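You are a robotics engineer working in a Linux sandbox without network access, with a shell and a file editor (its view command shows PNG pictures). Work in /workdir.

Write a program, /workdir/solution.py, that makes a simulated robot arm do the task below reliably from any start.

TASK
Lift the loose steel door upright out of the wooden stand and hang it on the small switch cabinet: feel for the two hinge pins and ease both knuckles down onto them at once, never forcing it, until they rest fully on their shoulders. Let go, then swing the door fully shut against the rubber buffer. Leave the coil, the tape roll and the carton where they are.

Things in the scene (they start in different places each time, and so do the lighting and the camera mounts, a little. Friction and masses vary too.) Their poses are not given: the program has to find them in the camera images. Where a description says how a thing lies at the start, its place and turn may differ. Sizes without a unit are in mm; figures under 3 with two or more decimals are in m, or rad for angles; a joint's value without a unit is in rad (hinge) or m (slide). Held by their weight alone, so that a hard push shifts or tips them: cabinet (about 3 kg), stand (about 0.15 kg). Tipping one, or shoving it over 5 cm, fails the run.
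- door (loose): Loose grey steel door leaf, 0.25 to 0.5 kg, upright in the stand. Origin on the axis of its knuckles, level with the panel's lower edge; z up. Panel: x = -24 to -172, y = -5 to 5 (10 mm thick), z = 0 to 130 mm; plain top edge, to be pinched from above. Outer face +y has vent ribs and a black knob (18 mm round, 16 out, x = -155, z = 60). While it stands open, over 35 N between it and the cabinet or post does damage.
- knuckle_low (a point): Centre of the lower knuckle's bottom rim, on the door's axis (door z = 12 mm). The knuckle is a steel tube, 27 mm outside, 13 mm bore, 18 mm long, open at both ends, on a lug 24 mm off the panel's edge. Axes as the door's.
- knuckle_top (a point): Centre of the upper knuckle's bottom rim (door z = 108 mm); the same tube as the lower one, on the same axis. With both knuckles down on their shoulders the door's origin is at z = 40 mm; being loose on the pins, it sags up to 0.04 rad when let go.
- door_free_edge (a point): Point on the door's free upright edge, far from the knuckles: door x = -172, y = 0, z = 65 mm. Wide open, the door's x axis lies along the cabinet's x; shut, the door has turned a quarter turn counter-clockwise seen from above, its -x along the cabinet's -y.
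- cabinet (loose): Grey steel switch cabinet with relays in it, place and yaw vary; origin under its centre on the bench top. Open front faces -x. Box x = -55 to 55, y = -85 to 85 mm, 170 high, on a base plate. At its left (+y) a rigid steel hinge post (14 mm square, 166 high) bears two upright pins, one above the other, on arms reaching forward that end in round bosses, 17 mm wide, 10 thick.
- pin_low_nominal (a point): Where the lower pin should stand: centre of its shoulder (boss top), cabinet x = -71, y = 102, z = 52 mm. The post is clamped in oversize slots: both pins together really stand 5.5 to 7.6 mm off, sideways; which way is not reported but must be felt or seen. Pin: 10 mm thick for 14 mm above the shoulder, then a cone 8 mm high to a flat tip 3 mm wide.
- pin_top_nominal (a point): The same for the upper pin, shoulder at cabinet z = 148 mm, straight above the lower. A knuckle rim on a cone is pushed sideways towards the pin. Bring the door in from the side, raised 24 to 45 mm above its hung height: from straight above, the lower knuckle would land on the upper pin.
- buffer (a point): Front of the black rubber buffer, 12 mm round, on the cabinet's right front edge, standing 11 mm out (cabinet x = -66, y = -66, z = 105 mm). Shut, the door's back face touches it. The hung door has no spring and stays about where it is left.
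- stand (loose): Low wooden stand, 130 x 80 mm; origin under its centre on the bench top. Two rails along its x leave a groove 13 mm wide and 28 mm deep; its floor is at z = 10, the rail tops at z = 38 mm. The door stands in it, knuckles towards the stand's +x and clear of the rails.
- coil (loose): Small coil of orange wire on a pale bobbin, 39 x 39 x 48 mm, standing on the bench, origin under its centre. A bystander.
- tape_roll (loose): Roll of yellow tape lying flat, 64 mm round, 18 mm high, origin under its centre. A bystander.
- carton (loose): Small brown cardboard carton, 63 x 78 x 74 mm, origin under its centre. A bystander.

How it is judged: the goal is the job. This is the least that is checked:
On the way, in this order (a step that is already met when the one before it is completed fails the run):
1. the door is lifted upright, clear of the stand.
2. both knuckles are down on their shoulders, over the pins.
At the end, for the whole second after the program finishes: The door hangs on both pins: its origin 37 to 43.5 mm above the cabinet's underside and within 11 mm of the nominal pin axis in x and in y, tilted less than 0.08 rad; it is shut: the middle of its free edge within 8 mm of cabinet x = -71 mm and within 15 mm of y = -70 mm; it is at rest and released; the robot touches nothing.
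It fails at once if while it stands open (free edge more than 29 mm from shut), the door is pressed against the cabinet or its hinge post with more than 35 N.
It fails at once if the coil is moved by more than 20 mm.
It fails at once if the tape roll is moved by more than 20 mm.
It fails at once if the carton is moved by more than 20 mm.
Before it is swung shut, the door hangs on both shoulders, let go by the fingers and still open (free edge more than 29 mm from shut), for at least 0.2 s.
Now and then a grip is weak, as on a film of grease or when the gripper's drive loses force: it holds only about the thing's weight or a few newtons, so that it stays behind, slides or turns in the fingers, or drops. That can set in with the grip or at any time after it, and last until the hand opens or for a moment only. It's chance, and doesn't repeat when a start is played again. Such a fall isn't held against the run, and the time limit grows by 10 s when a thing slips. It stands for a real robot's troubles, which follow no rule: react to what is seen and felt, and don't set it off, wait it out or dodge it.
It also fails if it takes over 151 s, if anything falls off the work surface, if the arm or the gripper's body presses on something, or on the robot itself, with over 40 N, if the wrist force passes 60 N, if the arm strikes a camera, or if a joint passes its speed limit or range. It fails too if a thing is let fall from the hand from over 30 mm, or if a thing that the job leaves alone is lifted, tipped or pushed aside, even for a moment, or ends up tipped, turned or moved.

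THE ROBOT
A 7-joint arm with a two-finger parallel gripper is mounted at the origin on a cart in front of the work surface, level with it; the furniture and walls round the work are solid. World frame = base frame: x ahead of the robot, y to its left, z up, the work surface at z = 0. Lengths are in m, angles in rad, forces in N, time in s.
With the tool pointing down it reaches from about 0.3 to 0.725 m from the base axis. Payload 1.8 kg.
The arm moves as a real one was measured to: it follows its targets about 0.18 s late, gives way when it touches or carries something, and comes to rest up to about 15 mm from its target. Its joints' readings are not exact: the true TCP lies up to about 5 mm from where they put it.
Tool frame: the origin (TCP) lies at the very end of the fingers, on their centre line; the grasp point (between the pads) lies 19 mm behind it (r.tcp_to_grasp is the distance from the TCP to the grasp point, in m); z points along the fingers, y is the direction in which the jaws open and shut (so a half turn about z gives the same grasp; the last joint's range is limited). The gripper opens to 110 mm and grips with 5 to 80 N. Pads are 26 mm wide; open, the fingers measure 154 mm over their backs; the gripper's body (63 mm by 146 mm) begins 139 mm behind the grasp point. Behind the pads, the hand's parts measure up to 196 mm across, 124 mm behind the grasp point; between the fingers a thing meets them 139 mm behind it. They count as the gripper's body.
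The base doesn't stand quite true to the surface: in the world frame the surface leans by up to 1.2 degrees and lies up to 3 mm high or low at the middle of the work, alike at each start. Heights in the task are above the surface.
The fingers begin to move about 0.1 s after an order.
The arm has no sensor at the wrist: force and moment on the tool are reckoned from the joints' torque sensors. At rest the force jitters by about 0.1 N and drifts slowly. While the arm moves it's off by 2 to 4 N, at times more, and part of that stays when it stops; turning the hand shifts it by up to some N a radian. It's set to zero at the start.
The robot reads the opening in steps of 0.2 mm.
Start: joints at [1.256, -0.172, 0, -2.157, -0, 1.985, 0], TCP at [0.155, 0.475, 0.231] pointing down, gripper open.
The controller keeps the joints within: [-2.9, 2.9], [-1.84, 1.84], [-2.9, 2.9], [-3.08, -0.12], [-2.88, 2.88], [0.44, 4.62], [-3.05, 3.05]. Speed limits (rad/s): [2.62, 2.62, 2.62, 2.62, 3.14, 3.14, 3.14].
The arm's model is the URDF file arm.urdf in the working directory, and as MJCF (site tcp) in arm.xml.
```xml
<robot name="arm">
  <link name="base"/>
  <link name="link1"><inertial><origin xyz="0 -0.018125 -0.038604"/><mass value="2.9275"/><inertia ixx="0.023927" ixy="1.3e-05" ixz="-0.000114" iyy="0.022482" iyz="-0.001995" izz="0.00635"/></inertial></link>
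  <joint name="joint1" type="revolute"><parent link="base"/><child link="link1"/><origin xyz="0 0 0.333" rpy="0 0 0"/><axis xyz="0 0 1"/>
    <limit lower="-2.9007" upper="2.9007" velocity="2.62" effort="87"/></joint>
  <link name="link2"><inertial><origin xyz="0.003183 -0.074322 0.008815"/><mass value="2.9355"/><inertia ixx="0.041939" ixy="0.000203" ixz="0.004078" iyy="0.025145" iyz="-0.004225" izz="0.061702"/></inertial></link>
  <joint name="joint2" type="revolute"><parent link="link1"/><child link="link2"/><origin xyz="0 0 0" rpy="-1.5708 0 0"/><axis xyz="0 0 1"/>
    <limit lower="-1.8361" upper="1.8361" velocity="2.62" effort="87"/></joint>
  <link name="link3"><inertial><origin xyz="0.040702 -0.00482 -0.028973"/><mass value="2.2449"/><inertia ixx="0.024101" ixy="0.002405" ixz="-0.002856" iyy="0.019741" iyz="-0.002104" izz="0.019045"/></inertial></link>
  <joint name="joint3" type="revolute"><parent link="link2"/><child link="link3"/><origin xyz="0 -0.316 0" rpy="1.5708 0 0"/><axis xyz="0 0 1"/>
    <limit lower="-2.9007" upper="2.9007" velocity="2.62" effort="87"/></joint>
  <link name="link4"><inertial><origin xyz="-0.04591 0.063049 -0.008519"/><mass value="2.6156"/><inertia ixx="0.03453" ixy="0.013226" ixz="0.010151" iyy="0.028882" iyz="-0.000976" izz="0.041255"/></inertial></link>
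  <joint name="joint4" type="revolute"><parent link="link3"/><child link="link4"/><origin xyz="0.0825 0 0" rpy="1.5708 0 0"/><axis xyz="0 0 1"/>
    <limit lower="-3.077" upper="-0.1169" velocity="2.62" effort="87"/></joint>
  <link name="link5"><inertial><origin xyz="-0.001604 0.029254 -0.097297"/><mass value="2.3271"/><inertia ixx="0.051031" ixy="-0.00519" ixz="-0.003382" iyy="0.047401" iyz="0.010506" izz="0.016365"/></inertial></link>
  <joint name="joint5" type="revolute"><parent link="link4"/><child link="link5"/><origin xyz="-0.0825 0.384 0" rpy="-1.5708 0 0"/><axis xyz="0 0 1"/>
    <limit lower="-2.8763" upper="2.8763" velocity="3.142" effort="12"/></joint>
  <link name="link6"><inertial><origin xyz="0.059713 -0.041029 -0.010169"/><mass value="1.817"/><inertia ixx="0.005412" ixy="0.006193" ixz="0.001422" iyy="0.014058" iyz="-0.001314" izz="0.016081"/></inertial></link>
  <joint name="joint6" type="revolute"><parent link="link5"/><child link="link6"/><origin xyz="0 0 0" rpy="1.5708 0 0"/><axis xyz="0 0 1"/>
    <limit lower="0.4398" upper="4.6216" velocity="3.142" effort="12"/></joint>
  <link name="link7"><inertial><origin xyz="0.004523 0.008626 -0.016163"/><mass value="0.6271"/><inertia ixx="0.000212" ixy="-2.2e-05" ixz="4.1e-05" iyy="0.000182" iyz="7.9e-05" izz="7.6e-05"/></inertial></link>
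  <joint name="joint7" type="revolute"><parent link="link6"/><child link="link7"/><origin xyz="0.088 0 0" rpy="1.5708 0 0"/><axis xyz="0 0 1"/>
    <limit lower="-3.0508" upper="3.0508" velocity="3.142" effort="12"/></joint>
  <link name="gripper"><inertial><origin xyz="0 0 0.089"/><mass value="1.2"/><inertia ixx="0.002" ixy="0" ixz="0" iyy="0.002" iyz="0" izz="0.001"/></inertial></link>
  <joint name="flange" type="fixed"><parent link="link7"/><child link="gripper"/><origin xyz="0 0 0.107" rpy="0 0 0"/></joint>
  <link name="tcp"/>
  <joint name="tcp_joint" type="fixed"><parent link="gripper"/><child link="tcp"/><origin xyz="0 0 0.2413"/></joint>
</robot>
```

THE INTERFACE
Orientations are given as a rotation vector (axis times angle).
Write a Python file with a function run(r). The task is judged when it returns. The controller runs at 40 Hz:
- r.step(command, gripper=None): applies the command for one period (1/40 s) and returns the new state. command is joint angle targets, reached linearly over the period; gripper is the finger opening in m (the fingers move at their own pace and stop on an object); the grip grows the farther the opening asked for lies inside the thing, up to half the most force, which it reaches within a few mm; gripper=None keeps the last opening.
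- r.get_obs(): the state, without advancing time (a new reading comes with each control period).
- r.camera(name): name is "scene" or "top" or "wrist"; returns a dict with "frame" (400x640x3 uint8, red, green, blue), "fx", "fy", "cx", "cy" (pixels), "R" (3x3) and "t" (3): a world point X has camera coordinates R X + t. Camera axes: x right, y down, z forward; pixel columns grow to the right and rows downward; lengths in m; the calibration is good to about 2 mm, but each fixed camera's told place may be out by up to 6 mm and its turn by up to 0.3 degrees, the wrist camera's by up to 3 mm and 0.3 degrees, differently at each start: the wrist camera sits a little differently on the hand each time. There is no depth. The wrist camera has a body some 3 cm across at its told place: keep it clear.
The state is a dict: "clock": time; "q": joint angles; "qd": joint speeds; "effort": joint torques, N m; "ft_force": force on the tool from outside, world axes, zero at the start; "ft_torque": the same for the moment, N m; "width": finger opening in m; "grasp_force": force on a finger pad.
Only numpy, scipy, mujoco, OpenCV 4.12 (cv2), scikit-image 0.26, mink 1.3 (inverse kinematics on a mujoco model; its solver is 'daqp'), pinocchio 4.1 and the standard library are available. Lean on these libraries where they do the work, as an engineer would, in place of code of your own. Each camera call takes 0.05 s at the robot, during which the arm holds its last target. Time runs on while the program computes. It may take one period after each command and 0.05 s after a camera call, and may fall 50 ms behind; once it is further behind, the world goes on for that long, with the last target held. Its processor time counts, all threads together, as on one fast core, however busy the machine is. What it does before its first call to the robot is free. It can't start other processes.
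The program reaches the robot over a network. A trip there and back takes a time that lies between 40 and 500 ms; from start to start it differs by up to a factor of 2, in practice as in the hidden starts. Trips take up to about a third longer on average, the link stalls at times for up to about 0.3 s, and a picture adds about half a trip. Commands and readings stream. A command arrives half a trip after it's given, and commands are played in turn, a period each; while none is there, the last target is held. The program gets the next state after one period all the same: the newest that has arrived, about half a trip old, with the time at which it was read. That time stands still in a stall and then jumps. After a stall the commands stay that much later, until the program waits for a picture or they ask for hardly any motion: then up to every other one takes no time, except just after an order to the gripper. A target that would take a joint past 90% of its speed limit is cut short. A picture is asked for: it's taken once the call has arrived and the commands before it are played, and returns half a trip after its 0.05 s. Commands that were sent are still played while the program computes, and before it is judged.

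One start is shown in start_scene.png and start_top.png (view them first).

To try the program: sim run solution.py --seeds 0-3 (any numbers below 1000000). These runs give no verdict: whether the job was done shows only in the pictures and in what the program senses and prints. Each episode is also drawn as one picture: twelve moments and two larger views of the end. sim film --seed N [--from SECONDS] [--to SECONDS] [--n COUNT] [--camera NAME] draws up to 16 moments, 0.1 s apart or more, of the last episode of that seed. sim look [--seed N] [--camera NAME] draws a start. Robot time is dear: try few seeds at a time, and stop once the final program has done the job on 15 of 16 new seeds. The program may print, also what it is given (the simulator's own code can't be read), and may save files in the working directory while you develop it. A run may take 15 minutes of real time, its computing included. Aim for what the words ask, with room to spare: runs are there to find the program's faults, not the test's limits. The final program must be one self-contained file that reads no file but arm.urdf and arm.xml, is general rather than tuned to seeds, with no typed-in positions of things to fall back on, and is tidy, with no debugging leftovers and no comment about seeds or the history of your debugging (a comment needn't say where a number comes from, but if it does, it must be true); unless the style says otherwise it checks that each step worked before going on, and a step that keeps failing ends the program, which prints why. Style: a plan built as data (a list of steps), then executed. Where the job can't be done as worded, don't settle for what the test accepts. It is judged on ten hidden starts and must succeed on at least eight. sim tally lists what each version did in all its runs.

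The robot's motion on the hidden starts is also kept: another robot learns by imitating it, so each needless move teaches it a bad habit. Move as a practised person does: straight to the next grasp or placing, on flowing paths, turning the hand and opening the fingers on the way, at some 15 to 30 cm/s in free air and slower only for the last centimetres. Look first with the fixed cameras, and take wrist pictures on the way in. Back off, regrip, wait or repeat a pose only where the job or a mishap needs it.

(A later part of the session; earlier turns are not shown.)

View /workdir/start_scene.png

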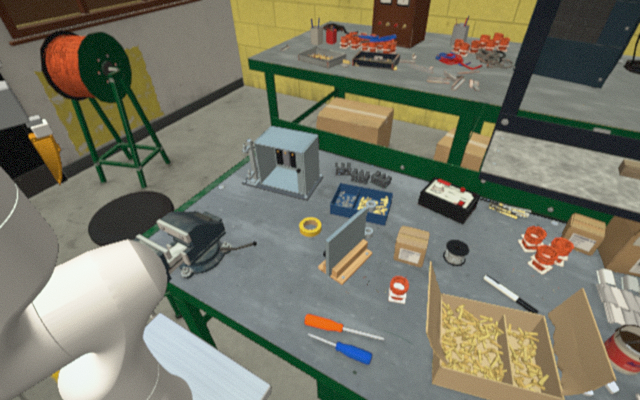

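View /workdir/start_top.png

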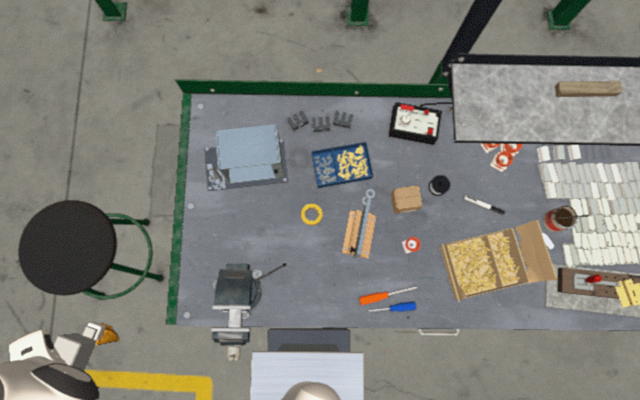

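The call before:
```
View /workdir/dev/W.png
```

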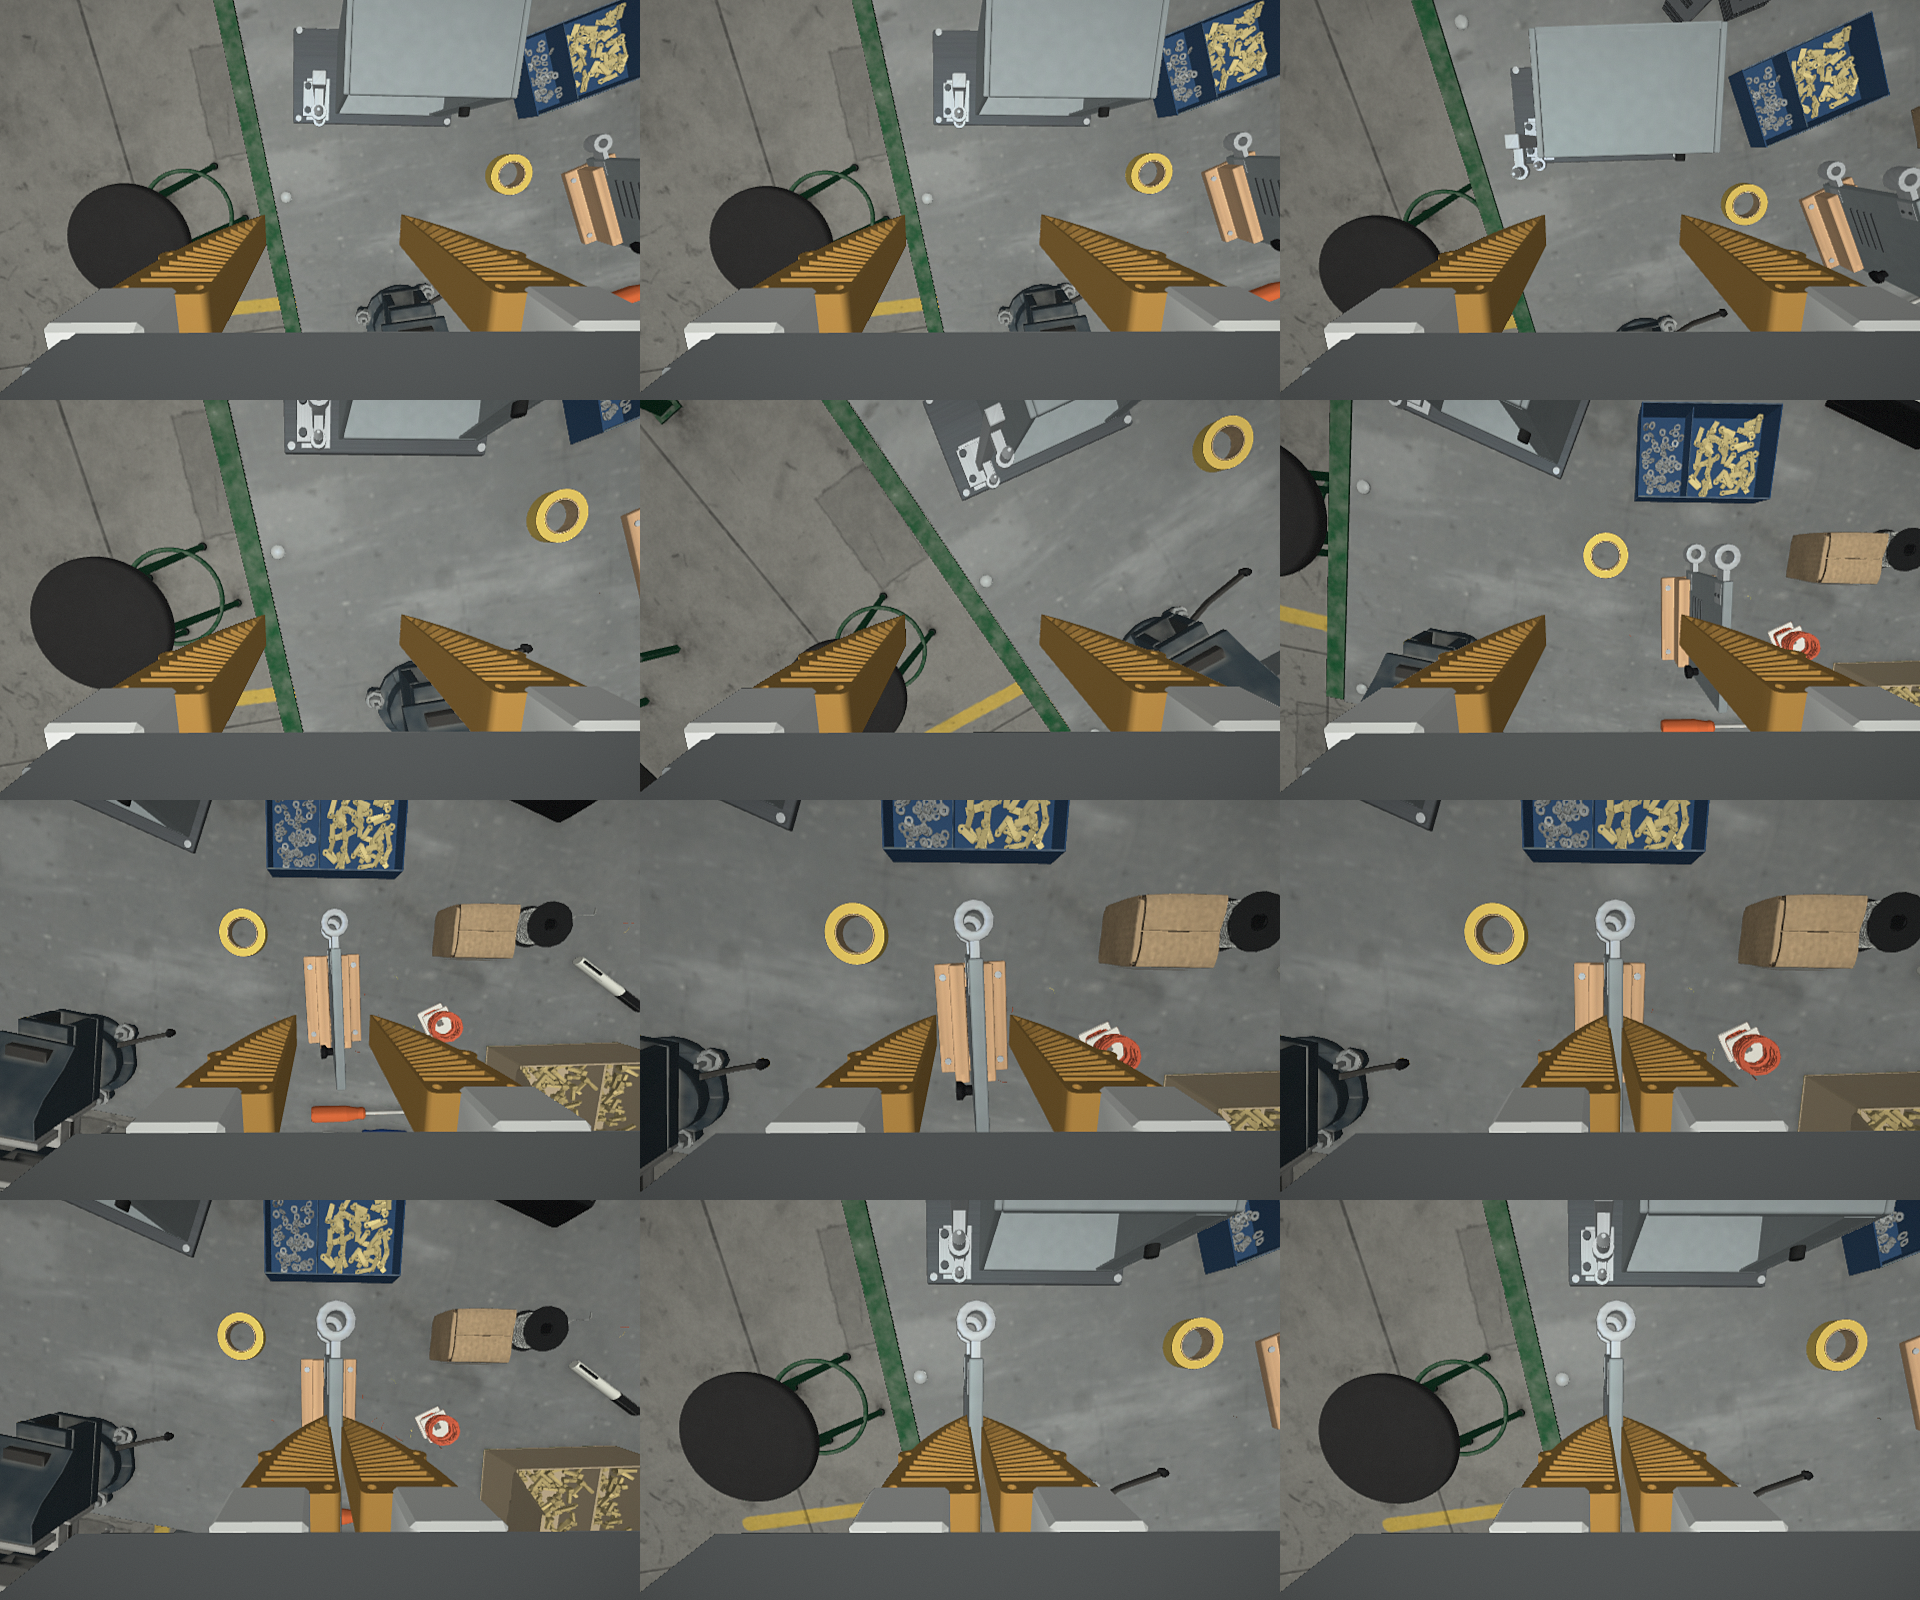

